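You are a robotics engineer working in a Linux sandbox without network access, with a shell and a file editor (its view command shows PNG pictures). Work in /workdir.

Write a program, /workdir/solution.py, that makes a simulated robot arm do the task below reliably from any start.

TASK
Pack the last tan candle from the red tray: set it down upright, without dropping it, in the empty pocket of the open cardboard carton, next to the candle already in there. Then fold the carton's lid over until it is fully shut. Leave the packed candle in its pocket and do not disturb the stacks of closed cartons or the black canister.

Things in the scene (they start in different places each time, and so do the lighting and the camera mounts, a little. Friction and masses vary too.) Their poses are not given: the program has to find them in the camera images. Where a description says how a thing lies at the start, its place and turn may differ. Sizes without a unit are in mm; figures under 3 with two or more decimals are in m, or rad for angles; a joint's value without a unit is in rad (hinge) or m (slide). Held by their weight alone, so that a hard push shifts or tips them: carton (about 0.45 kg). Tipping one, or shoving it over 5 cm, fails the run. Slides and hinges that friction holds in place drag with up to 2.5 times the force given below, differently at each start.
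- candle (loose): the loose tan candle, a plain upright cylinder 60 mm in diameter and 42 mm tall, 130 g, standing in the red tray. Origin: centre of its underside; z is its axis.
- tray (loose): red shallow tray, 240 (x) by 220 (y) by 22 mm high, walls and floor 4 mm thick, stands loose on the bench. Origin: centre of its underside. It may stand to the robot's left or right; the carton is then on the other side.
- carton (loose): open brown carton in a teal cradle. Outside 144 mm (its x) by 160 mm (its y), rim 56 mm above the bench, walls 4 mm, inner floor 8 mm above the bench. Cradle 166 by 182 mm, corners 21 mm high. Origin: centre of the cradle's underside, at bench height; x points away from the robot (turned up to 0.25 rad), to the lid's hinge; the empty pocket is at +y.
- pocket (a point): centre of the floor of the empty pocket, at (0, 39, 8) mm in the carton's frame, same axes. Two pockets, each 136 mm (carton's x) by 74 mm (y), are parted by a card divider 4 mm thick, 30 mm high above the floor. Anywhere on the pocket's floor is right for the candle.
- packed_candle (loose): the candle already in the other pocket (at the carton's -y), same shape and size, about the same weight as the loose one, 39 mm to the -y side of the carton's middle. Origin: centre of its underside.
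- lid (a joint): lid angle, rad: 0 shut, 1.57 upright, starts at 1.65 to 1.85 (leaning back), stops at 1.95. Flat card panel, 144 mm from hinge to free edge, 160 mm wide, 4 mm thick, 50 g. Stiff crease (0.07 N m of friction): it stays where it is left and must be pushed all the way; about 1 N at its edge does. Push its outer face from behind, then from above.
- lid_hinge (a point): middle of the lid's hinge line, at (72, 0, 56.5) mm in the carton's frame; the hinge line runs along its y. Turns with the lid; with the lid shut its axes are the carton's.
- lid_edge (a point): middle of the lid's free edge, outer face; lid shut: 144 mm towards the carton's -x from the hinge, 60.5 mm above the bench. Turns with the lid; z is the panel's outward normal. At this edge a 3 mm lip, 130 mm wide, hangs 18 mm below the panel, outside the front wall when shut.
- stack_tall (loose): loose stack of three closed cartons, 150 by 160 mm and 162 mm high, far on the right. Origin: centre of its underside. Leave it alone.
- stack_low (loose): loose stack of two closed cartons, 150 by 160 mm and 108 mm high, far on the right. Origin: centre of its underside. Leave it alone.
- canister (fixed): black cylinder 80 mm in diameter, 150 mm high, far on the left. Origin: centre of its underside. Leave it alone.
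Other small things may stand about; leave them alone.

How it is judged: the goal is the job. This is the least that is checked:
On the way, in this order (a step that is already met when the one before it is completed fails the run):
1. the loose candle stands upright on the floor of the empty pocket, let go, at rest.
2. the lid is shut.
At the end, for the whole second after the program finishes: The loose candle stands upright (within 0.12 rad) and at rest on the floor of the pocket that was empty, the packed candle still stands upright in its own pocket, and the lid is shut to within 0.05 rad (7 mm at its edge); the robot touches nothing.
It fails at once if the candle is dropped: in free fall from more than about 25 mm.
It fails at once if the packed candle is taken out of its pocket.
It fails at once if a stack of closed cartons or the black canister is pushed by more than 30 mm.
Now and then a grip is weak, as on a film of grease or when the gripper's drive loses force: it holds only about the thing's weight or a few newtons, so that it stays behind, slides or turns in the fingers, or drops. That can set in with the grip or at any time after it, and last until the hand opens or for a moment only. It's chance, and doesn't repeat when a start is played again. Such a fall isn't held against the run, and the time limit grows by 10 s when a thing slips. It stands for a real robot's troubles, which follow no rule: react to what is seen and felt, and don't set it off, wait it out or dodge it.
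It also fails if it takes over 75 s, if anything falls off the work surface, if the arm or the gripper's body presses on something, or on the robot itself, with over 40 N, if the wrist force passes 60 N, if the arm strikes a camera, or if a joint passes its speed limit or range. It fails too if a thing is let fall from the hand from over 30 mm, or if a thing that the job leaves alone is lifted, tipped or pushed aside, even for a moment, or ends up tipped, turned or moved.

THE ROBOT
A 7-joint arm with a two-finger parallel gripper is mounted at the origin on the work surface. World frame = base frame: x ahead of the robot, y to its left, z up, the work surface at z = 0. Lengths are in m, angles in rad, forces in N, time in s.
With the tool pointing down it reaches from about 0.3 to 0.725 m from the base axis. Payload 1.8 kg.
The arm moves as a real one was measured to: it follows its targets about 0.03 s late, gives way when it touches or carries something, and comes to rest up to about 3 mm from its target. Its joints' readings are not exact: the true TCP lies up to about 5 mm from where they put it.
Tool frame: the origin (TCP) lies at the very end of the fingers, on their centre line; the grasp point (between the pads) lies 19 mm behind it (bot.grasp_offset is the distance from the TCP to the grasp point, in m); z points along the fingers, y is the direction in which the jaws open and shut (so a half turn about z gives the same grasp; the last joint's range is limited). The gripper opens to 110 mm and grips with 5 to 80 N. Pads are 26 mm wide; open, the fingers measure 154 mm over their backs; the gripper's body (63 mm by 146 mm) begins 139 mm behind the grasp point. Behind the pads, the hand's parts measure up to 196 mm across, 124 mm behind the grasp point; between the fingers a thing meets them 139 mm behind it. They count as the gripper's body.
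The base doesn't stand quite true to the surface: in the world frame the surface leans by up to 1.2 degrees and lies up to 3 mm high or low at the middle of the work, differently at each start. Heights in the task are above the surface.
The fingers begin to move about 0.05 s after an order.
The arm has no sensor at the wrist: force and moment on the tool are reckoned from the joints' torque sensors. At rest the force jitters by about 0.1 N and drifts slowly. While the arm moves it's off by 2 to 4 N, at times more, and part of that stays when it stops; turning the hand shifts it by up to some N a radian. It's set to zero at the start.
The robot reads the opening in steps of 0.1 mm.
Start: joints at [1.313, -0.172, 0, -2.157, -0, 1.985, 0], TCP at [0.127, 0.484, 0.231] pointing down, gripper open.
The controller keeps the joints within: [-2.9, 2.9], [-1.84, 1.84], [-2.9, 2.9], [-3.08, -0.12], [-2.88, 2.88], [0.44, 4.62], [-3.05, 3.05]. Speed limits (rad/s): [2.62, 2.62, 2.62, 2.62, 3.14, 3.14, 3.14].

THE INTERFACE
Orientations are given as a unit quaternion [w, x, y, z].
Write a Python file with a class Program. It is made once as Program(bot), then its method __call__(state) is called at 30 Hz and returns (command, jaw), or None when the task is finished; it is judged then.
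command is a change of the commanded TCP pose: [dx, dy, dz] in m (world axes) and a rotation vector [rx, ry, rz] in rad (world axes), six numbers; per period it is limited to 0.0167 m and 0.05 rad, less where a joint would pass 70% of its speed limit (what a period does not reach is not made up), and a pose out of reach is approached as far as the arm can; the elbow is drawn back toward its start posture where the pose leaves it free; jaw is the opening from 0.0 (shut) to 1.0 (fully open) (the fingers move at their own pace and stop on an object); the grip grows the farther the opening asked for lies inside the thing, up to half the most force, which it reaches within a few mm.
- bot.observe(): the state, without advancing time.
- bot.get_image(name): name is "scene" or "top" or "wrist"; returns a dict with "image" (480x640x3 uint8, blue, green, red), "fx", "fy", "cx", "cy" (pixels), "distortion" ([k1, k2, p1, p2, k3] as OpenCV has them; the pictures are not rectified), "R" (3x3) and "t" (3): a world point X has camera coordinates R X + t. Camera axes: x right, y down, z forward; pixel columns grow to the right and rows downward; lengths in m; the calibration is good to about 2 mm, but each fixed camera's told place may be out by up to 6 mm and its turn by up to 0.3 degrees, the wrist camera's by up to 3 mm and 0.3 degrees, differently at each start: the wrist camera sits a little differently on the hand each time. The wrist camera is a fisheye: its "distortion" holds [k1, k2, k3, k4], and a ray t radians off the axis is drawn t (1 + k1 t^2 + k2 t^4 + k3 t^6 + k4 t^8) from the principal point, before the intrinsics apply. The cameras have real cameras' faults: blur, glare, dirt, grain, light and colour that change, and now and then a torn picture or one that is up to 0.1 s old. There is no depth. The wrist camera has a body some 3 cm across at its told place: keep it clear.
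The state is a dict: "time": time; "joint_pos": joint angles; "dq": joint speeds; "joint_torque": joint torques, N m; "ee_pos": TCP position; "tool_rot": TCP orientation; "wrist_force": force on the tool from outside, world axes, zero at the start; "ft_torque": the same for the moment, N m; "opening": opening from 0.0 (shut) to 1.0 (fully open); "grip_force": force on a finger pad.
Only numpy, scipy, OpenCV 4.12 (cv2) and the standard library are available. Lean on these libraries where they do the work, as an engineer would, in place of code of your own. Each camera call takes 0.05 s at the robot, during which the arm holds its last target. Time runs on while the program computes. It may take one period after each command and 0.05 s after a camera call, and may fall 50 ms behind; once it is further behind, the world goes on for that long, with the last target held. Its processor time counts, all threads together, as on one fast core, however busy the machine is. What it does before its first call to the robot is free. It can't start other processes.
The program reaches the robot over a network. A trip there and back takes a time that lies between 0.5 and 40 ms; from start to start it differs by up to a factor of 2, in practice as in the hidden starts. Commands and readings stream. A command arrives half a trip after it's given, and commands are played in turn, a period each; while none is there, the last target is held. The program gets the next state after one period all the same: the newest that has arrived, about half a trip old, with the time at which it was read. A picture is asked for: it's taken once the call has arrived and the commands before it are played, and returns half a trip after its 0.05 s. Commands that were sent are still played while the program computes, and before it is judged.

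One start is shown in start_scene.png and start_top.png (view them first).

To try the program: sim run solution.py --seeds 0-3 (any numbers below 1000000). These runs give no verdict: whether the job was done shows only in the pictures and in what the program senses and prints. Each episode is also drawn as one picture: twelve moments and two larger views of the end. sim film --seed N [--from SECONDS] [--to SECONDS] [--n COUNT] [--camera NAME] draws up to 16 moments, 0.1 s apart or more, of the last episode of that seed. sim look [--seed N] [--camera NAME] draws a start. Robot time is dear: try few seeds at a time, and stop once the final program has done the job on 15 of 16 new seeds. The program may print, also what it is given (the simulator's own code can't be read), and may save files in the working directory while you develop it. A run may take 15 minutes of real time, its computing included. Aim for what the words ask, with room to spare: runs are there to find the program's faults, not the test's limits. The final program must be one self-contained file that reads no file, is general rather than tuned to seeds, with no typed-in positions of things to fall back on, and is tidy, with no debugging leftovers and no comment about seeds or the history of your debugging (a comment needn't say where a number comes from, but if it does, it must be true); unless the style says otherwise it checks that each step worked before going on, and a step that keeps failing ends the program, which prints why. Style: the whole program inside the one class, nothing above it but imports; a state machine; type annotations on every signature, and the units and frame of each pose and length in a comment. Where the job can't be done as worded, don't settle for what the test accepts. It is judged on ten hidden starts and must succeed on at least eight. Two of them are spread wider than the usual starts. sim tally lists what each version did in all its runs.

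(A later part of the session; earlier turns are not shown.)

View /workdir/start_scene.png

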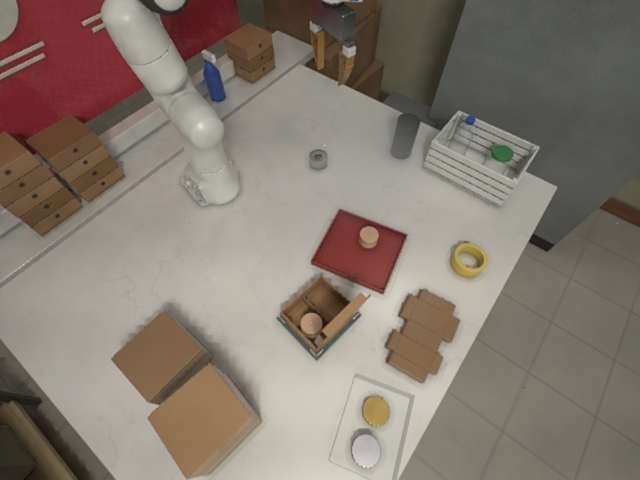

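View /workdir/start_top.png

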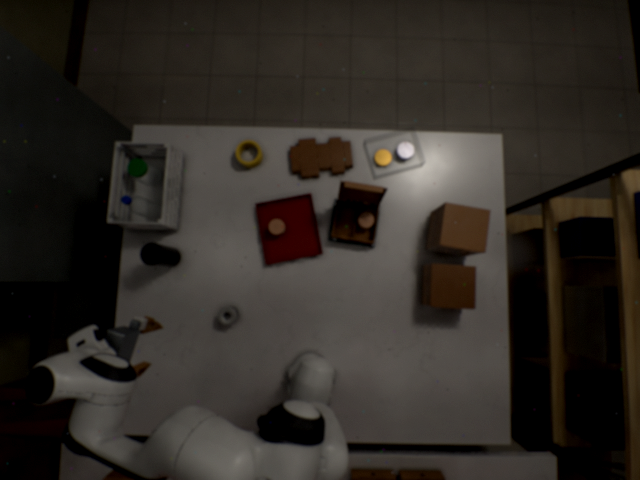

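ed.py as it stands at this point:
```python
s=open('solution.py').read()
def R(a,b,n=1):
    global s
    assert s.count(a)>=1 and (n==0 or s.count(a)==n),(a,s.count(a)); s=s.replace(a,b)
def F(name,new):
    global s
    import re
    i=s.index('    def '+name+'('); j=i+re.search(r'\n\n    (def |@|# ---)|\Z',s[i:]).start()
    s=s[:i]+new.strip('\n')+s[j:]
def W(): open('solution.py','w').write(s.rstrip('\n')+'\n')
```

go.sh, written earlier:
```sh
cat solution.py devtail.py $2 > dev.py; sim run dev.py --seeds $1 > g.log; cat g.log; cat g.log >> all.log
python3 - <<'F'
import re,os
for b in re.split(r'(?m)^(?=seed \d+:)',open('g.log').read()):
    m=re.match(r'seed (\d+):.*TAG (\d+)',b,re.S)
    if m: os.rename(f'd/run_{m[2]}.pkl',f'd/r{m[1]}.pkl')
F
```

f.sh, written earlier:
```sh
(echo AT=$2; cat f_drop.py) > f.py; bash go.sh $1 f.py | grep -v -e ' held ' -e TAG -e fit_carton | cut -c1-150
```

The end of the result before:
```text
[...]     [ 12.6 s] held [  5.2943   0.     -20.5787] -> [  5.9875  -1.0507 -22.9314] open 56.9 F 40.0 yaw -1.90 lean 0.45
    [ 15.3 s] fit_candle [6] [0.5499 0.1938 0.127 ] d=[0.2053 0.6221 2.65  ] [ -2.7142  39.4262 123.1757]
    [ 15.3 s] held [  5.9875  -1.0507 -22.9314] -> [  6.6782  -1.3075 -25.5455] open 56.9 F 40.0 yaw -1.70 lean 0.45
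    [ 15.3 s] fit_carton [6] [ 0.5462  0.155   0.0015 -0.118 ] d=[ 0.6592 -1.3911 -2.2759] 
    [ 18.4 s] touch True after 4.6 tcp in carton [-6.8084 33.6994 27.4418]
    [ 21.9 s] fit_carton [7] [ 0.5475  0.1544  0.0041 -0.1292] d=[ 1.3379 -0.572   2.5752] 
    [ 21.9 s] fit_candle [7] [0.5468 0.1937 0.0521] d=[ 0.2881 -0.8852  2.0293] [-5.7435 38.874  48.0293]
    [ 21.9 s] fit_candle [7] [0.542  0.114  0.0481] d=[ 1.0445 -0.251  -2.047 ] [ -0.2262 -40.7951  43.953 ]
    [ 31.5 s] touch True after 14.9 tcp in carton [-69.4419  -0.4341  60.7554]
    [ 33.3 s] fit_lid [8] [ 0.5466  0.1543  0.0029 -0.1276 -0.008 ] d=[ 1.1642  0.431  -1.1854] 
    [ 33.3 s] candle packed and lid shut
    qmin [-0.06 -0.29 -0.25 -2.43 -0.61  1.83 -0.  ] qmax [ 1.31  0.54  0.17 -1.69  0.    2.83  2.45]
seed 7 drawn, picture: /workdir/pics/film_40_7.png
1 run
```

```bash
cd /workdir; python3 - <<'E'
from ed import *
R("top[2] - expected[2] < 0.008:","top[2] - expected[2] < 0.010:")
R('''        self.held = self.camera_offset + self.camera_axes @ (view["R"] @ top + view["t"])
''','''        sight = self.camera_axes @ (view["R"] @ top + view["t"])
        # It can slide down but not up, so it is at least as far from the camera as before.
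        stretch = max(np.linalg.norm(self.held - self.camera_offset) / np.linalg.norm(sight), 1.0)
        self.held = self.camera_offset + stretch * sight
''')
R("self.fit_carton(view, guess, 0.001)","self.fit_carton(view, guess, 0.0003)")
R("self.raised(goal, 0.012)","self.raised(goal, 0.014)")
R("self.touch_down(0.026, 4.0)","self.touch_down(0.032, 4.0)")
R("gap > 0.015","gap > 0.018")
W()
E
cat > f_pb.py <<'E'

Dev=Program
class Program(Dev):
    def measure_held(s,v):
        return Dev.measure_held(s,v) and (s.put_back or s.visits['set_down']==0)
E
bash f.sh 5 0.25;  bash go.sh 12 f_pb.py | grep -v -e ' held ' -e TAG | cut -c1-150
```

```text
seed 5: ran (51.86 s, 0.63 s of it while the program computed)
  peaks (forces smoothed over 0.04 s; joint_speed as a share of its limit): {'wrist_N': 5.68, 'joint_speed': 0.4}
  printed:
    [  8.6 s] fit_candle [4] [ 0.4746 -0.1116  0.0361] d=[ 0.0857 -0.5664 -9.8871] [ 142.4344 -345.6782   32.6402]
    [ 12.6 s] fit_candle [5] [ 0.474  -0.1116  0.1244] d=[ 2.3815 -1.0382  2.5191] [ 141.8381 -345.7871  120.916 ]
    LOOSEN
    [ 13.6 s] the candle slipped out on the way
    [ 19.6 s] fit_candle [7] [0.357  0.068  0.0335] d=[ -0.1393  -0.4474 -11.9309] [   6.2857 -179.8044   30.0691]
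    [ 23.6 s] fit_candle [8] [0.3566 0.0675 0.1247] d=[-0.8395 -1.3935  3.1658] [   5.9304 -180.3364  121.2705]
    [ 26.2 s] fit_candle [9] [0.3708 0.2876 0.1272] d=[ 2.5585 -0.4714  6.0893] [ -3.5763  40.0014 123.7079]
    [ 30.2 s] touch True after 18.5 tcp in carton [-4.1866 34.3739 21.4818]
    [ 33.7 s] fit_candle [10] [0.3713 0.2897 0.0468] d=[ 0.355   0.3057 -2.1113] [-2.9819 42.0053 43.8887]
    [ 33.7 s] fit_candle [10] [0.3859 0.2069 0.0436] d=[ 0.8536 -1.924  -5.3118] [ 20.4428 -38.746   40.6882]
    [ 46.3 s] touch True after 13.6 tcp in carton [-69.7278  -0.7656  61.4499]
    [ 50.5 s] fit_lid [11] [ 0.3683  0.247   0.0011 -0.1096 -0.0029] d=[ 0.5678 -0.073  -1.8836] 
    [ 50.5 s] candle packed and lid shut
    qmin [ 0.1  -0.62 -0.26 -2.81 -0.75  1.68 -0.76] qmax [ 1.31  0.34  0.27 -2.    0.08  2.73  2.7 ]
seed 5 drawn, picture: /workdir/pics/film_41_5.png
1 run
seed 12: ran (57.62 s, 0.38 s of it while the program computed)
  peaks (forces smoothed over 0.04 s; joint_speed as a share of its limit): {'wrist_N': 7.07, 'joint_speed': 0.41}
  printed:
    [  5.5 s] fit_carton [3] [ 0.3821  0.2154 -0.001  -0.1598] d=[ 1.1285 -1.5628 -0.9616] 
    [  9.0 s] fit_candle [4] [ 0.5332 -0.2489  0.0464] d=[0.2063 0.1451 0.4157] [ 223.0369 -434.3341   47.3773]
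    [ 13.0 s] fit_candle [5] [ 0.5332 -0.249   0.1175] d=[0.0369 1.5706 0.1448] [ 223.0936 -434.5203  118.4991]
    [ 16.3 s] fit_candle [6] [0.3843 0.2524 0.1134] d=[-1.9453 -1.4409 -3.9308] [ -3.7429  36.8742 114.3856]
    [ 16.3 s] the candle has slipped in the hand
    [ 21.8 s] touch True after 20.4 tcp in carton [ 220.8363 -468.4342   26.6849]
    [ 24.4 s] fit_candle [7] [ 0.5272 -0.2779  0.0457] d=[-0.1708 -0.1349  4.6655] [ 221.6882 -464.0003   46.6655]
    [ 28.3 s] fit_candle [8] [ 0.5269 -0.2788  0.1173] d=[-0.276   2.5052 -0.1292] [ 221.6095 -464.8984  118.2134]
    [ 31.6 s] fit_candle [9] [0.3842 0.2522 0.1147] d=[-3.2284 -1.1094 -2.6389] [ -3.7936  36.6701 115.6409]
    [ 31.6 s] fit_carton [9] [ 0.3822  0.217  -0.0016 -0.161 ] d=[ 0.0536 -0.4086 -0.6026] 
    [ 35.7 s] touch True after 19.0 tcp in carton [-4.9387 35.8637 22.8512]
    [ 39.2 s] fit_carton [10] [ 0.382   0.2156 -0.0015 -0.16  ] d=[ 1.8603 -1.3921  0.0868] 
    [ 39.2 s] fit_candle [10] [0.3864 0.2564 0.0456] d=[-0.3948  0.7412  1.0973] [-2.2278 40.9106 47.0973]
    [ 39.2 s] fit_candle [10] [0.391  0.1717 0.044 ] d=[ 0.1481  0.6093 -0.5659] [ 15.8135 -41.9078  45.4341]
    [ 52.1 s] touch True after 16.4 tcp in carton [-70.4271  -0.9914  59.0742]
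    [ 56.2 s] fit_lid [11] [ 0.3823  0.2156 -0.0011 -0.1625 -0.0215] d=[ 2.3217 -1.4091  0.3973] 
    [ 56.2 s] candle packed and lid shut
    qmin [-0.18 -0.52 -0.35 -2.76 -0.71  1.74 -0.78] qmax [ 1.31  0.35  0.35 -2.03  0.09  2.75  2.7 ]
seed 12 drawn, picture: /workdir/pics/film_42_12.png
1 run
```

```bash
cd /workdir; python3 - <<'E'
from ed import *
R("        # Glare swells the outline, so the height reads high more often than low.\n","        # The height comes from the outline's size, which glare swells and gloom shrinks.\n")
R("-0.010 < miss[2]","-0.014 < miss[2]")
W()
E
sim run solution.py --seeds 100-103; sim run solution.py --seeds 104-107
```

```text
seed 100: ran (35.38 s, 0.38 s of it while the program computed)
  peaks (forces smoothed over 0.04 s; joint_speed as a share of its limit): {'wrist_N': 8.6, 'joint_speed': 0.43}
  printed:
    [ 34.0 s] candle packed and lid shut
seed 101: ran (35.62 s, 0.38 s of it while the program computed)
  peaks (forces smoothed over 0.04 s; joint_speed as a share of its limit): {'wrist_N': 7.83, 'joint_speed': 0.39}
  printed:
    [ 34.2 s] candle packed and lid shut
seed 102: ran (37.04 s, 0.42 s of it while the program computed)
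  peaks (forces smoothed over 0.04 s; joint_speed as a share of its limit): {'wrist_N': 6.29, 'joint_speed': 0.54}
  printed:
    [ 35.7 s] candle packed and lid shut
seed 103: ran (37.29 s, 0.44 s of it while the program computed)
  peaks (forces smoothed over 0.04 s; joint_speed as a share of its limit): {'wrist_N': 5.16, 'joint_speed': 0.41}
  printed:
    [ 35.9 s] candle packed and lid shut
seed 100 drawn, picture: /workdir/pics/film_46_100.png
seed 101 drawn, picture: /workdir/pics/film_46_101.png
seed 102 drawn, picture: /workdir/pics/film_46_102.png
seed 103 drawn, picture: /workdir/pics/film_46_103.png
4 run
seed 104: ran (36.17 s, 0.38 s of it while the program computed)
  peaks (forces smoothed over 0.04 s; joint_speed as a share of its limit): {'wrist_N': 6.51, 'joint_speed': 0.5}
  printed:
    [ 34.8 s] candle packed and lid shut
seed 105: ran (35.03 s, 0.38 s of it while the program computed)
  peaks (forces smoothed over 0.04 s; joint_speed as a share of its limit): {'wrist_N': 7.04, 'joint_speed': 0.48}
  printed:
    [ 33.6 s] candle packed and lid shut
seed 106: ran (35.49 s, 0.42 s of it while the program computed)
  peaks (forces smoothed over 0.04 s; joint_speed as a share of its limit): {'wrist_N': 8.69, 'joint_speed': 0.46}
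  printed:
    [ 34.1 s] candle packed and lid shut
seed 107: ran (35.93 s, 0.38 s of it while the program computed)
  peaks (forces smoothed over 0.04 s; joint_speed as a share of its limit): {'wrist_N': 6.7, 'joint_speed': 0.58}
  printed:
    [ 34.5 s] candle packed and lid shut
seed 104 drawn, picture: /workdir/pics/film_50_104.png
seed 105 drawn, picture: /workdir/pics/film_50_105.png
seed 106 drawn, picture: /workdir/pics/film_50_106.png
seed 107 drawn, picture: /workdir/pics/film_50_107.png
4 run
```

View /workdir/pics/film_46_102.png

```bash
cd /workdir; sim run solution.py --seeds 108-111 | grep -v drawn; sim run solution.py --seeds 112-115 | grep -v drawn
```

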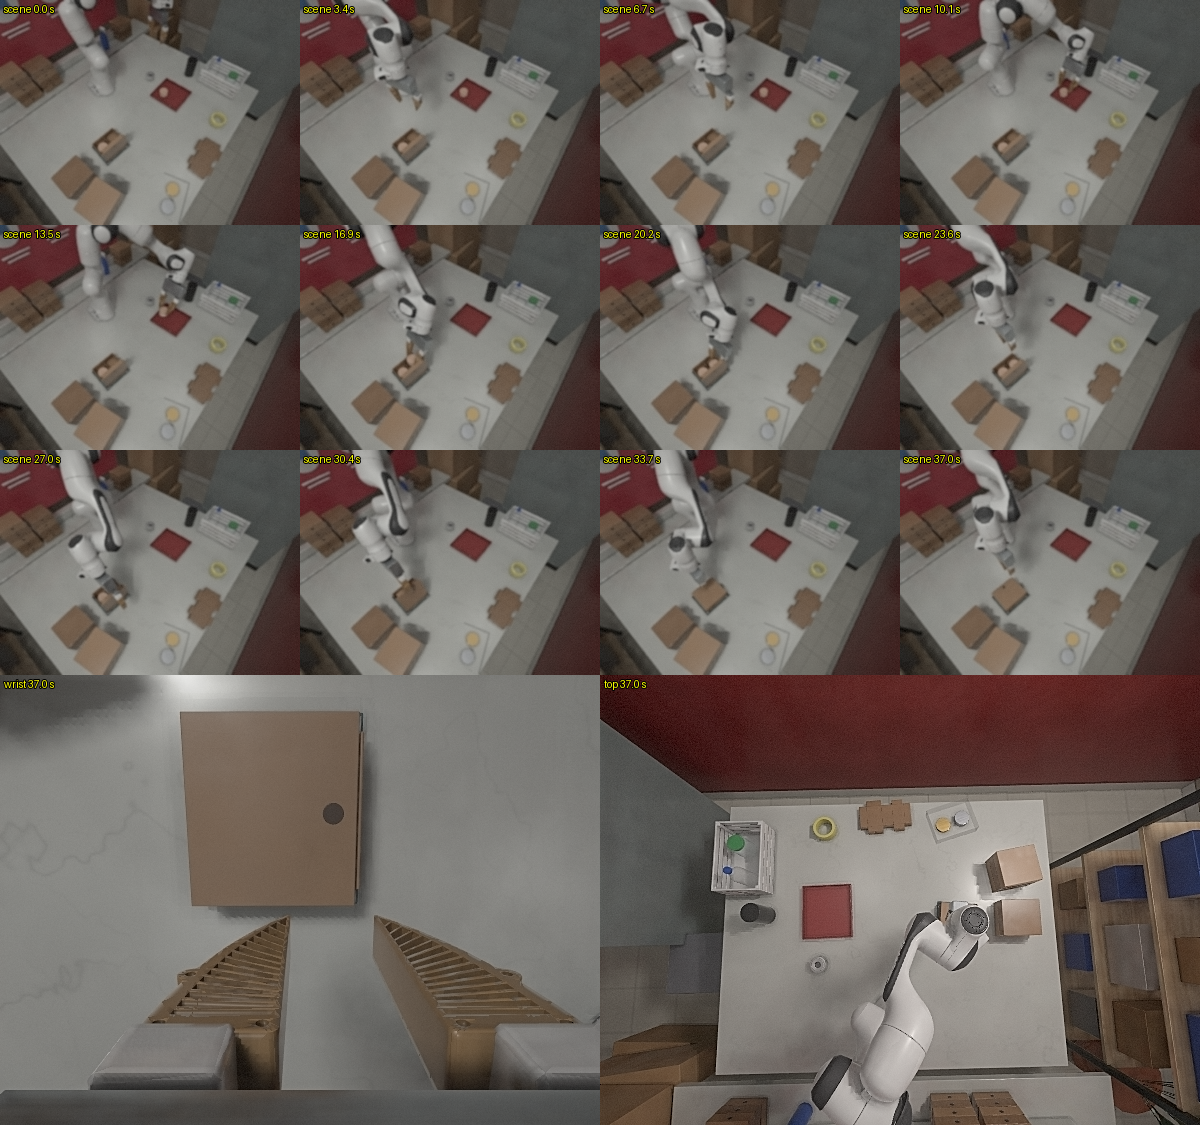

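```text
seed 108: ran (36.28 s, 0.37 s of it while the program computed)
  peaks (forces smoothed over 0.04 s; joint_speed as a share of its limit): {'wrist_N': 8.63, 'joint_speed': 0.53}
  printed:
    [ 34.9 s] candle packed and lid shut
seed 109: ran (36.1 s, 0.37 s of it while the program computed)
  peaks (forces smoothed over 0.04 s; joint_speed as a share of its limit): {'wrist_N': 7.7, 'joint_speed': 0.42}
  printed:
    [ 34.7 s] candle packed and lid shut
seed 110: ran (36.73 s, 0.38 s of it while the program computed)
  peaks (forces smoothed over 0.04 s; joint_speed as a share of its limit): {'wrist_N': 7.6, 'joint_speed': 0.42}
  printed:
    [ 35.4 s] candle packed and lid shut
seed 111: ran (36.83 s, 0.38 s of it while the program computed)
  peaks (forces smoothed over 0.04 s; joint_speed as a share of its limit): {'wrist_N': 7.93, 'joint_speed': 0.5}
  printed:
    [ 35.5 s] candle packed and lid shut
4 run
seed 112: ran (35.51 s, 0.38 s of it while the program computed)
  peaks (forces smoothed over 0.04 s; joint_speed as a share of its limit): {'wrist_N': 8.72, 'joint_speed': 0.46}
  printed:
    [ 34.1 s] candle packed and lid shut
seed 113: ran (36.81 s, 0.38 s of it while the program computed)
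  peaks (forces smoothed over 0.04 s; joint_speed as a share of its limit): {'wrist_N': 7.07, 'joint_speed': 0.55}
  printed:
    [ 35.4 s] candle packed and lid shut
seed 114: ran (37.73 s, 0.38 s of it while the program computed)
  peaks (forces smoothed over 0.04 s; joint_speed as a share of its limit): {'wrist_N': 8.49, 'joint_speed': 0.4}
  printed:
    [ 36.3 s] candle packed and lid shut
seed 115: ran (36.01 s, 0.38 s of it while the program computed)
  peaks (forces smoothed over 0.04 s; joint_speed as a share of its limit): {'wrist_N': 9.33, 'joint_speed': 0.41}
  printed:
    [ 34.6 s] candle packed and lid shut
4 run
```

```bash
cd /workdir; python3 - <<'E'
import cv2,glob,numpy as np,ast
T=[]
for s in range(100,116):
    i=cv2.imread(glob.glob(f'pics/film_*_{s}.png')[0])
    c=lambda r,k:cv2.resize(i[r*225+45:r*225+225,k*300+45:k*300+235],(253,240))
    t=np.hstack([c(0,0),c(1,3),c(2,3),cv2.resize(i[680:940,140:400],(240,240))]);cv2.putText(t,str(s),(4,20),0,.7,(0,255,255),2);T.append(t)
cv2.imwrite('m.png',np.vstack([np.hstack(T[k:k+2]) for k in range(0,16,2)]))
t=ast.parse(open('solution.py').read());print([type(n).__name__ for n in t.body])
print('unannotated',[f.name for f in ast.walk(t) if isinstance(f,ast.FunctionDef) and (f.returns is None or any(a.annotation is None and a.arg!='self' for a in f.args.args+f.args.kwonlyargs))])
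E
grep -n -i -E 'seed|pickle|open\(|imwrite|debug' solution.py; sim tally
```

View /workdir/m.png

```text
['ImportFrom', 'ImportFrom', 'Import', 'Import', 'ImportFrom', 'ImportFrom', 'ClassDef']
unannotated []
versions 1-5: 23 runs
version 6, dev.py: 2 runs, on seeds 3-4; peak wrist force 9 N, highest fall 0 mm, largest shift of a thing to be left alone 0 mm
version 7, dev.py: 5 runs, on seeds 5-9; peak wrist force 9 N, highest fall 0 mm, largest shift of a thing to be left alone 0 mm
version 8, dev.py: 1 runs, on seeds 5; peak wrist force 6 N, highest fall 49 mm, largest shift of a thing to be left alone 0 mm
version 9, dev.py: 1 runs, on seeds 10; peak wrist force 13 N, highest fall 217 mm, largest shift of a thing to be left alone 0 mm
version 10, dev.py: 1 runs, on seeds 12; peak wrist force 6 N, highest fall 11 mm, largest shift of a thing to be left alone 0 mm
version 11, dev.py: 1 runs, on seeds 11; peak wrist force 6 N, highest fall 25 mm, largest shift of a thing to be left alone 0 mm
version 12, dev.py: 1 runs, on seeds 10; peak wrist force 14 N, highest fall 32 mm, largest shift of a thing to be left alone 0 mm
version 13, dev.py: 1 runs, on seeds 11; peak wrist force 12 N, highest fall 31 mm, largest shift of a thing to be left alone 0 mm
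version 14, dev.py: 4 runs, on seeds 7,13-15; peak wrist force 8 N, highest fall 0 mm, largest shift of a thing to be left alone 0 mm
version 15, dev.py: 1 runs, on seeds 5; peak wrist force 6 N, highest fall 49 mm, largest shift of a thing to be left alone 0 mm
version 16, dev.py: 1 runs, on seeds 12; peak wrist force 7 N, highest fall 0 mm, largest shift of a thing to be left alone 0 mm
version 17, solution.py as it stands: 16 runs, on seeds 100-115; peak wrist force 9 N, highest fall 0 mm, largest shift of a thing to be left alone 0 mm
```

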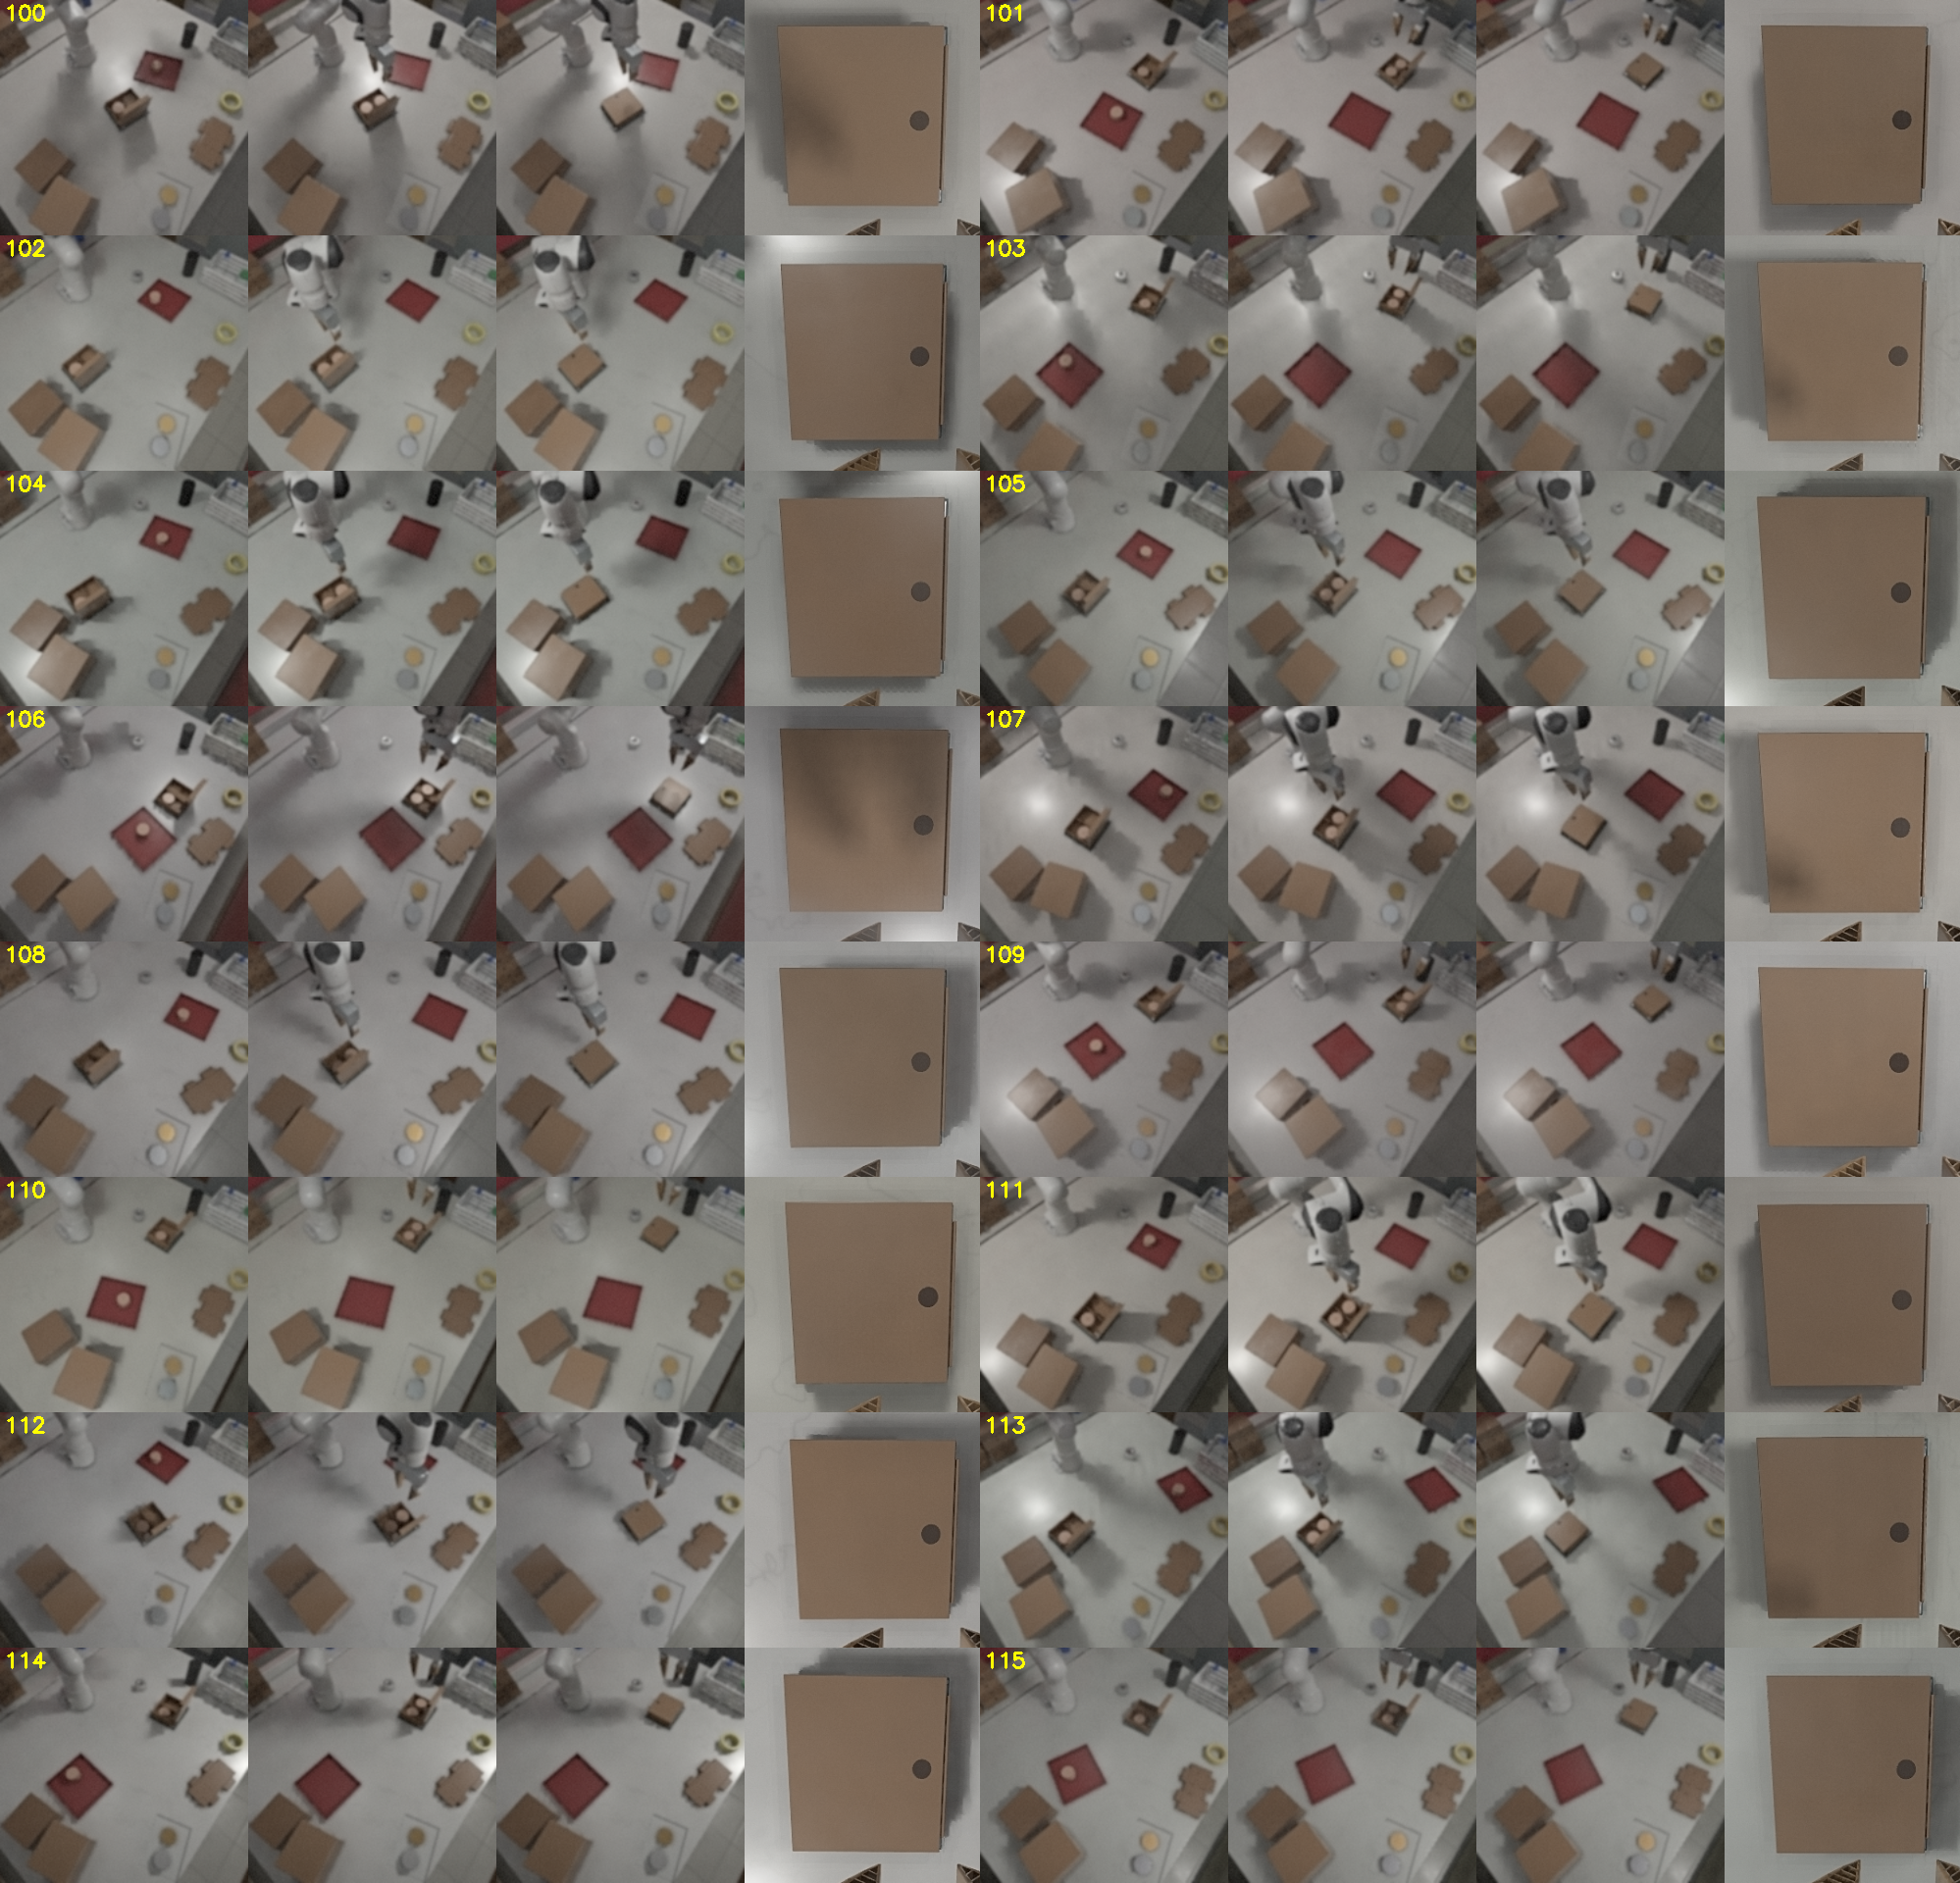

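```bash
cd /workdir; python3 -c "
import pickle
L=pickle.load(open('d/drop10.pkl','rb'))['log']
for r in L[(L[:,0]>27.5)&(L[:,0]<32)][::8]: print('t %.1f z %.0f open %.1f grip %.1f'%(r[0],r[3]*1000,r[12],r[13]))"; grep -n -A6 'def let_go' solution.py
```

```text
t 27.5 z 23 open 63.1 grip 40.0
t 27.8 z 20 open 63.1 grip 40.0
t 28.0 z 20 open 63.1 grip 40.0
t 28.3 z 20 open 68.6 grip 1.9
t 28.6 z 20 open 69.0 grip 1.2
t 28.8 z 44 open 69.0 grip 1.2
t 29.1 z 75 open 69.0 grip 1.2
t 29.4 z 81 open 69.0 grip 1.2
t 29.6 z 119 open 69.0 grip 1.2
t 29.9 z 220 open 69.0 grip 1.2
t 30.2 z 255 open 69.0 grip 1.2
t 30.4 z 253 open 69.0 grip 1.2
t 30.7 z 296 open 69.0 grip 1.2
t 31.0 z 298 open 69.0 grip 1.2
t 31.2 z 300 open 100.9 grip 0.0
t 31.7 z 300 open 109.9 grip 0.0
372:    def let_go(self) -> Generator:
373-        """Opens the jaws as far as the pocket allows and lifts the fingers above the rim."""
374-        yield from self.move_jaw(max(self.jaw, self.RELEASE_OPENING), 0.4)
375-        rise = max(self.carry_height() - 0.015 - self.pose[2], 0.0)
376-        yield from self.move(self.raised(self.pose, rise), speed=0.12, rest=False)
377-
378-    def measure_held(self, view: dict) -> bool:
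```

```bash
cd /workdir; python3 - <<'E'
from ed import *
R('''        """Opens the jaws as far as the pocket allows and lifts the fingers above the rim."""
        yield from self.move_jaw(max(self.jaw, self.RELEASE_OPENING), 0.4)
''','''        """Opens the jaws until the pads are free, and lifts the fingers above the rim."""
        yield from self.move_jaw(max(self.jaw, self.RELEASE_OPENING), 0.4)
        # A candle held askew is wider than its diameter, though never as wide as the grasp opening.
        while self.state["grip_force"] > 0.3 and self.jaw < self.GRASP_OPENING:   # N
            yield from self.move_jaw(min(self.jaw + 0.005, self.GRASP_OPENING), 0.1)
''')
W()
E
for r in 200-203 204-207 208-211 212-215; do sim run solution.py --seeds $r | grep -v -e drawn -e printed: | sed 's/(forces smoothed.*limit)//' | tee g.log; grep -q stopped g.log && break; done; sim tally | tail -2
python3 - <<'E'
import cv2,glob,numpy as np
T=[]
for s in range(200,216):
    i=cv2.imread(glob.glob(f'pics/film_*_{s}.png')[0])
    c=lambda r,k:cv2.resize(i[r*225+45:r*225+225,k*300+45:k*300+235],(253,240))
    t=np.hstack([c(0,0),c(1,3),c(2,3),cv2.resize(i[680:940,140:400],(240,240))]);cv2.putText(t,str(s),(4,20),0,.7,(0,255,255),2);T.append(t)
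cv2.imwrite('m.png',np.vstack([np.hstack(T[k:k+2]) for k in range(0,16,2)]))
E
```

View /workdir/m.png

```text
seed 200: ran (35.08 s, 0.38 s of it while the program computed)
  peaks : {'wrist_N': 8.73, 'joint_speed': 0.46}
    [ 33.7 s] candle packed and lid shut
seed 201: ran (34.86 s, 0.36 s of it while the program computed)
  peaks : {'wrist_N': 7.63, 'joint_speed': 0.46}
    [ 33.5 s] candle packed and lid shut
seed 202: ran (36.13 s, 0.42 s of it while the program computed)
  peaks : {'wrist_N': 6.4, 'joint_speed': 0.58}
    [ 34.8 s] candle packed and lid shut
seed 203: ran (34.13 s, 0.38 s of it while the program computed)
  peaks : {'wrist_N': 9.7, 'joint_speed': 0.44}
    [ 32.8 s] candle packed and lid shut
4 run
seed 204: ran (35.04 s, 0.35 s of it while the program computed)
  peaks : {'wrist_N': 7.44, 'joint_speed': 0.46}
    [ 33.7 s] candle packed and lid shut
seed 205: ran (35.25 s, 0.37 s of it while the program computed)
  peaks : {'wrist_N': 7.98, 'joint_speed': 0.53}
    [ 33.9 s] candle packed and lid shut
seed 206: ran (34.24 s, 0.36 s of it while the program computed)
  peaks : {'wrist_N': 8.82, 'joint_speed': 0.44}
    [ 32.9 s] candle packed and lid shut
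seed 207: ran (36.18 s, 0.37 s of it while the program computed)
  peaks : {'wrist_N': 7.89, 'joint_speed': 0.53}
    [ 34.8 s] candle packed and lid shut
4 run
seed 208: ran (36.68 s, 0.36 s of it while the program computed)
  peaks : {'wrist_N': 6.93, 'joint_speed': 0.52}
    [ 35.3 s] candle packed and lid shut
seed 209: ran (41.1 s, 0.38 s of it while the program computed)
  peaks : {'wrist_N': 8.23, 'joint_speed': 0.4}
    [ 39.7 s] candle packed and lid shut
seed 210: ran (36.01 s, 0.36 s of it while the program computed)
  peaks : {'wrist_N': 8.05, 'joint_speed': 0.44}
    [ 34.6 s] candle packed and lid shut
seed 211: ran (37.81 s, 0.42 s of it while the program computed)
  peaks : {'wrist_N': 11.27, 'joint_speed': 0.69}
    [ 27.1 s] the lid jammed between the fingers
    [ 36.4 s] candle packed and lid shut
4 run
seed 212: ran (37.04 s, 0.38 s of it while the program computed)
  peaks : {'wrist_N': 7.14, 'joint_speed': 0.4}
    [ 35.7 s] candle packed and lid shut
seed 213: ran (36.28 s, 0.38 s of it while the program computed)
  peaks : {'wrist_N': 8.01, 'joint_speed': 0.44}
    [ 34.9 s] candle packed and lid shut
seed 214: ran (34.89 s, 0.38 s of it while the program computed)
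  peaks : {'wrist_N': 7.43, 'joint_speed': 0.56}
    [ 33.5 s] candle packed and lid shut
seed 215: ran (35.76 s, 0.38 s of it while the program computed)
  peaks : {'wrist_N': 8.49, 'joint_speed': 0.56}
    [ 34.4 s] candle packed and lid shut
4 run
version 17, solution.py: 16 runs, on seeds 100-115; peak wrist force 9 N, highest fall 0 mm, largest shift of a thing to be left alone 0 mm
version 18, solution.py as it stands: 16 runs, on seeds 200-215; peak wrist force 11 N, highest fall 0 mm, largest shift of a thing to be left alone 0 mm
```

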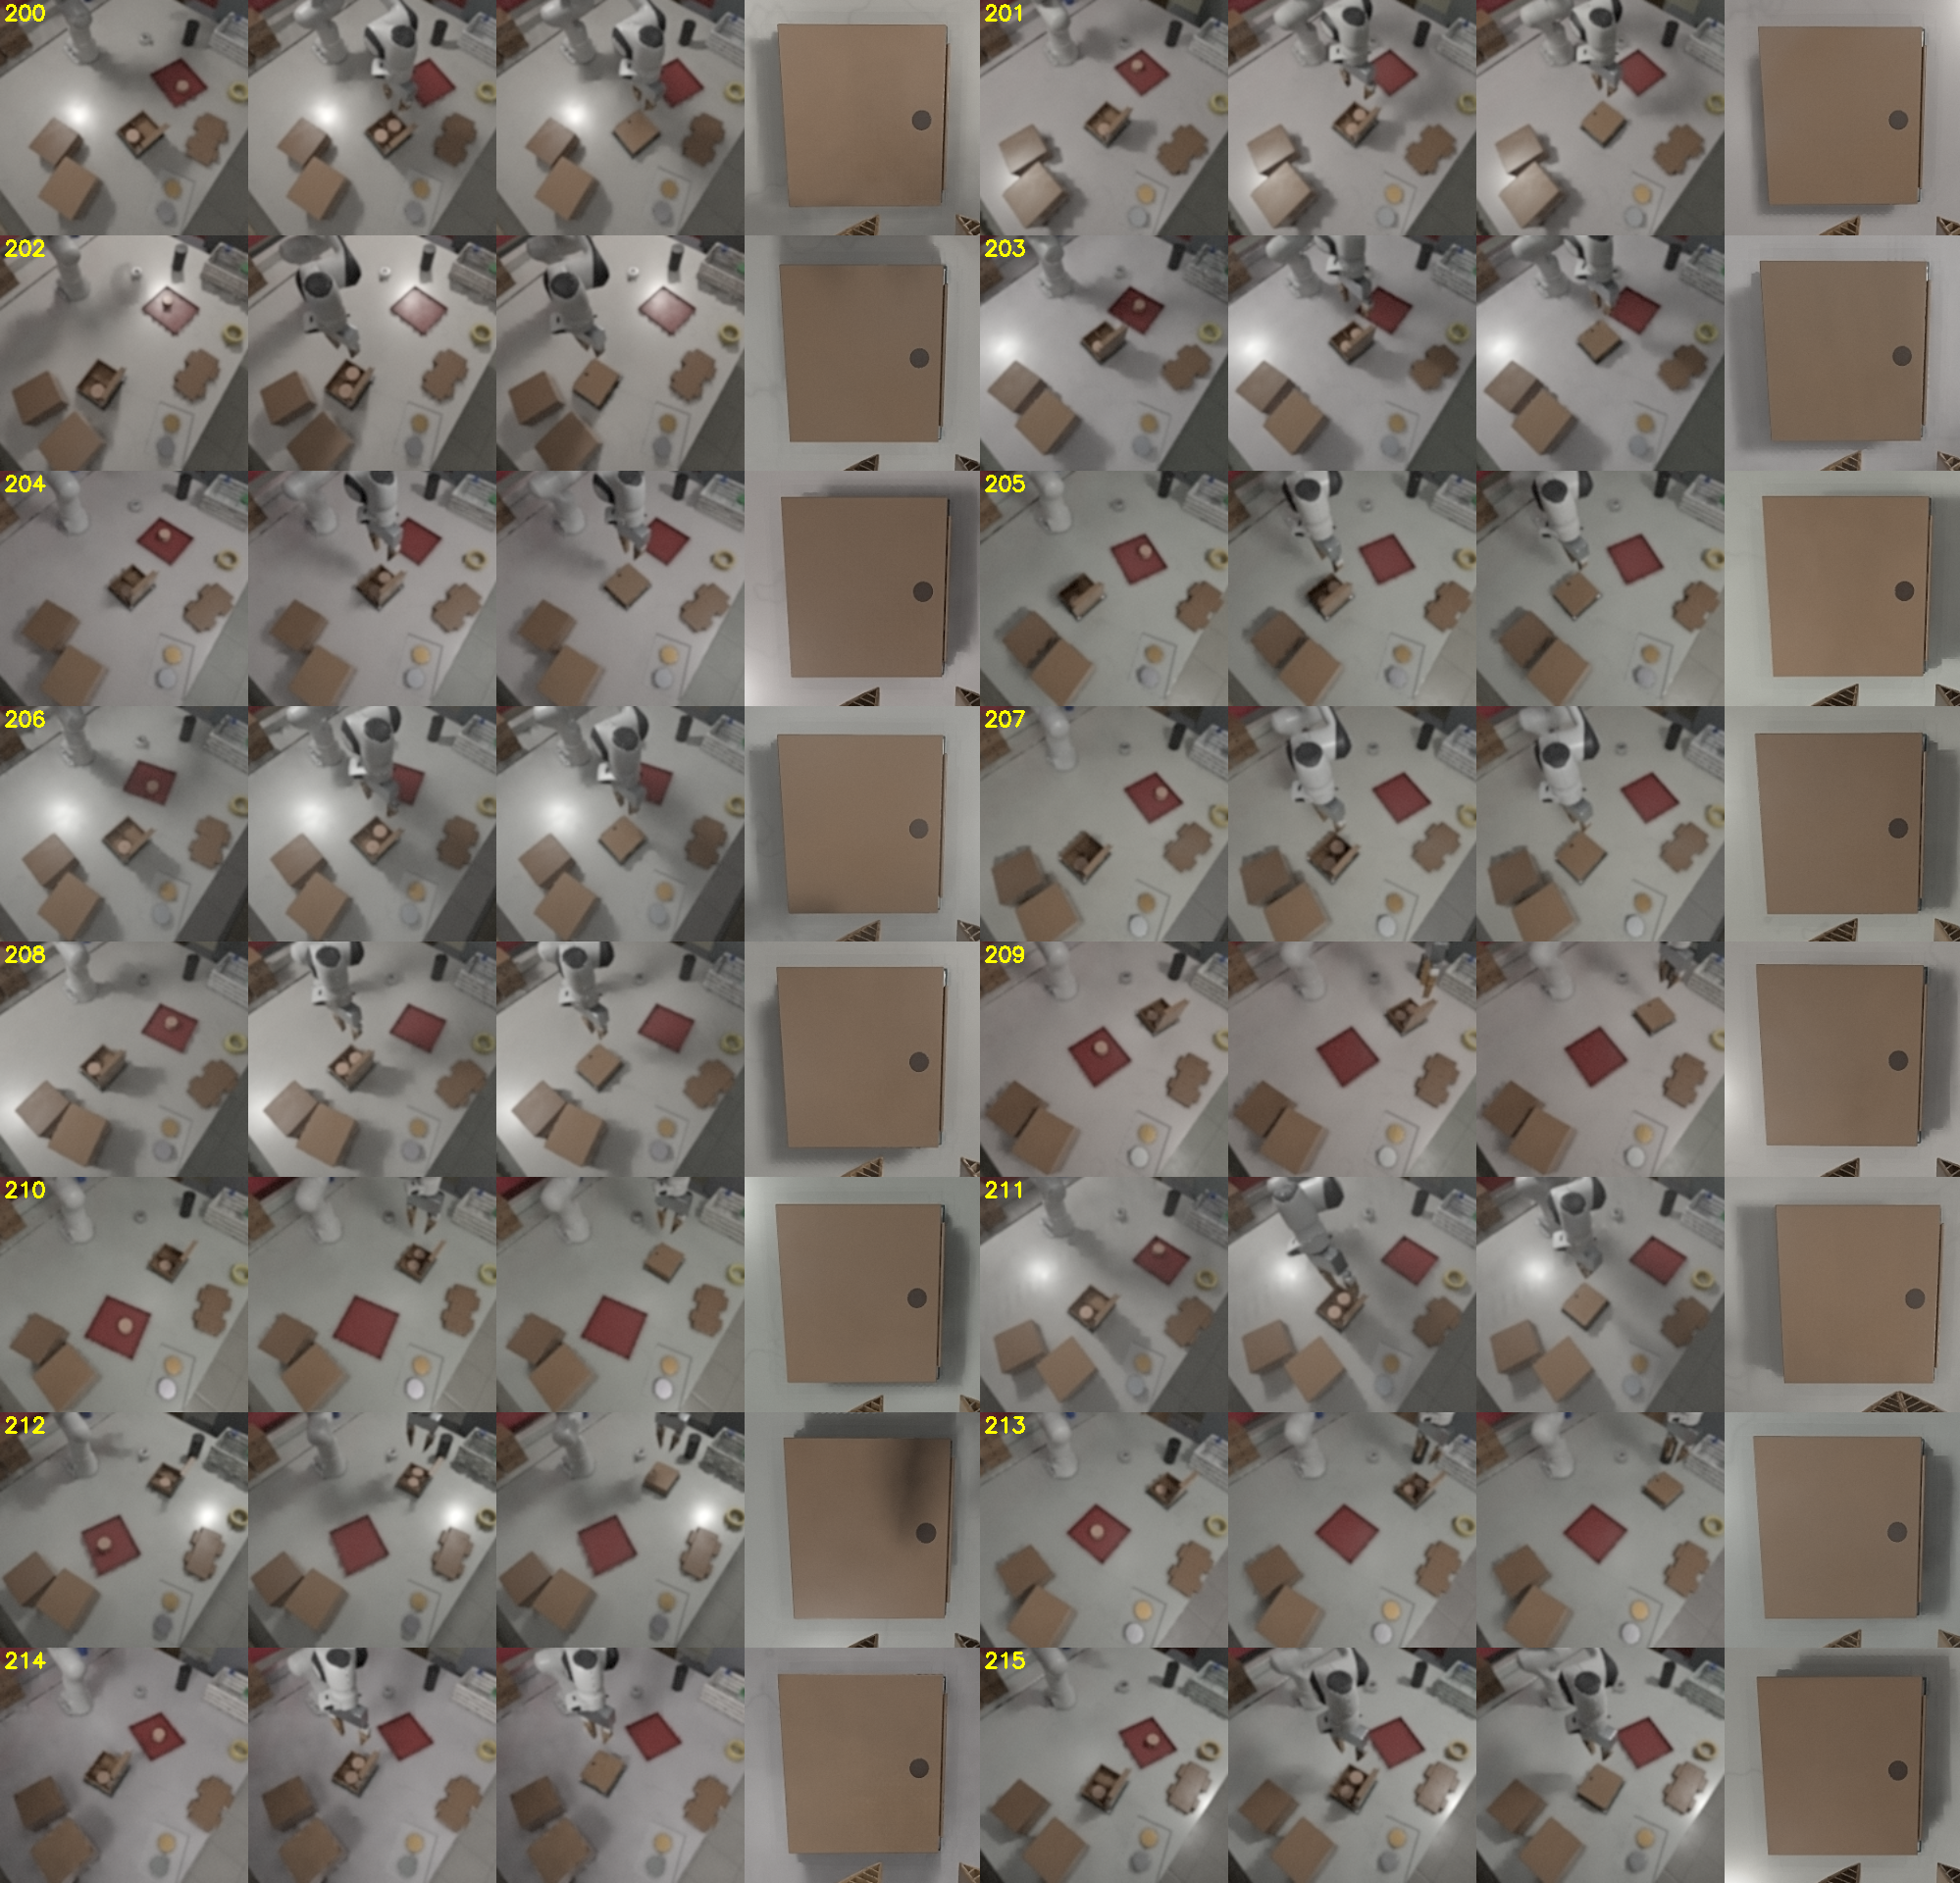

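```bash
cd /workdir; sim film --seed 211 --from 25.6 --to 28.6 --n 16 --camera wrist; cp $(ls -t pics/part* | head -1) m.png
```

View /workdir/m.png

```text
picture: /workdir/pics/part_6_211.png
```

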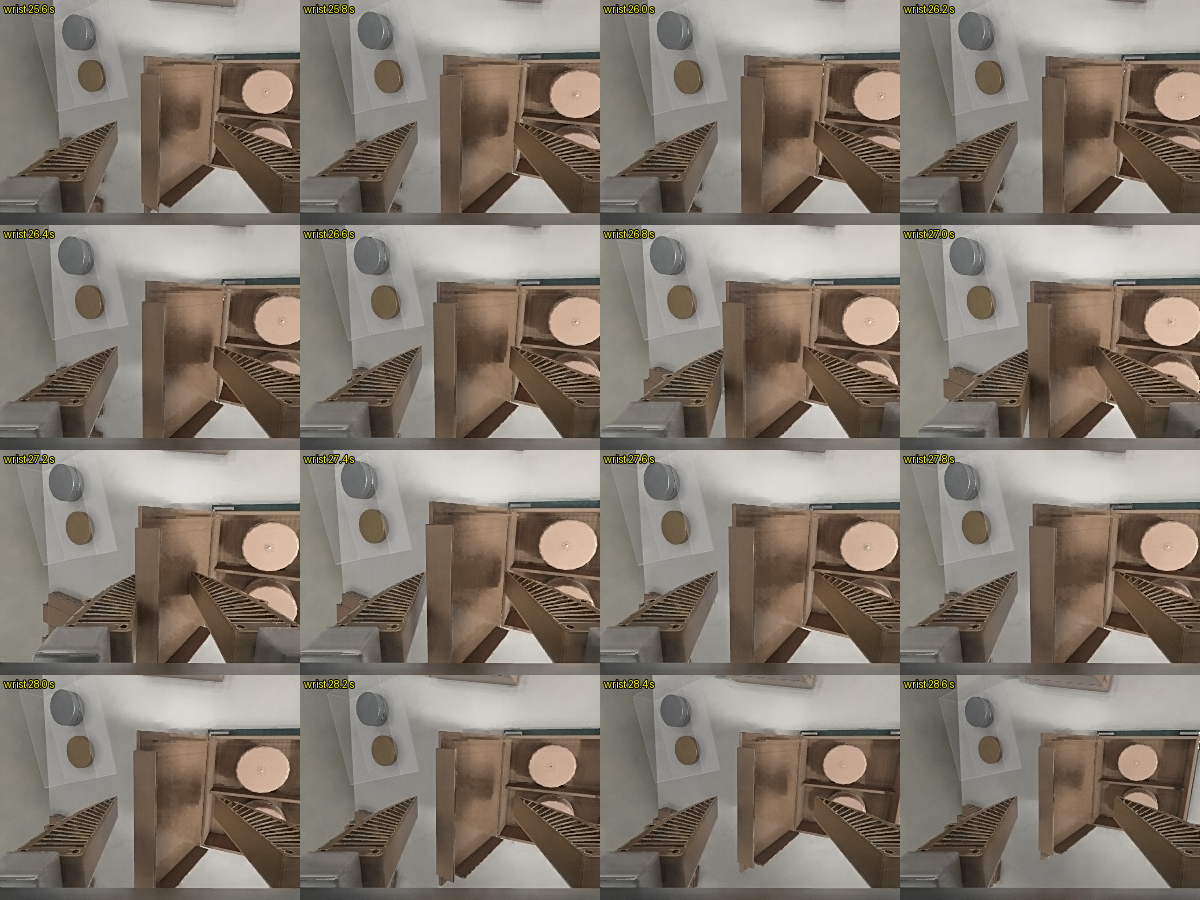

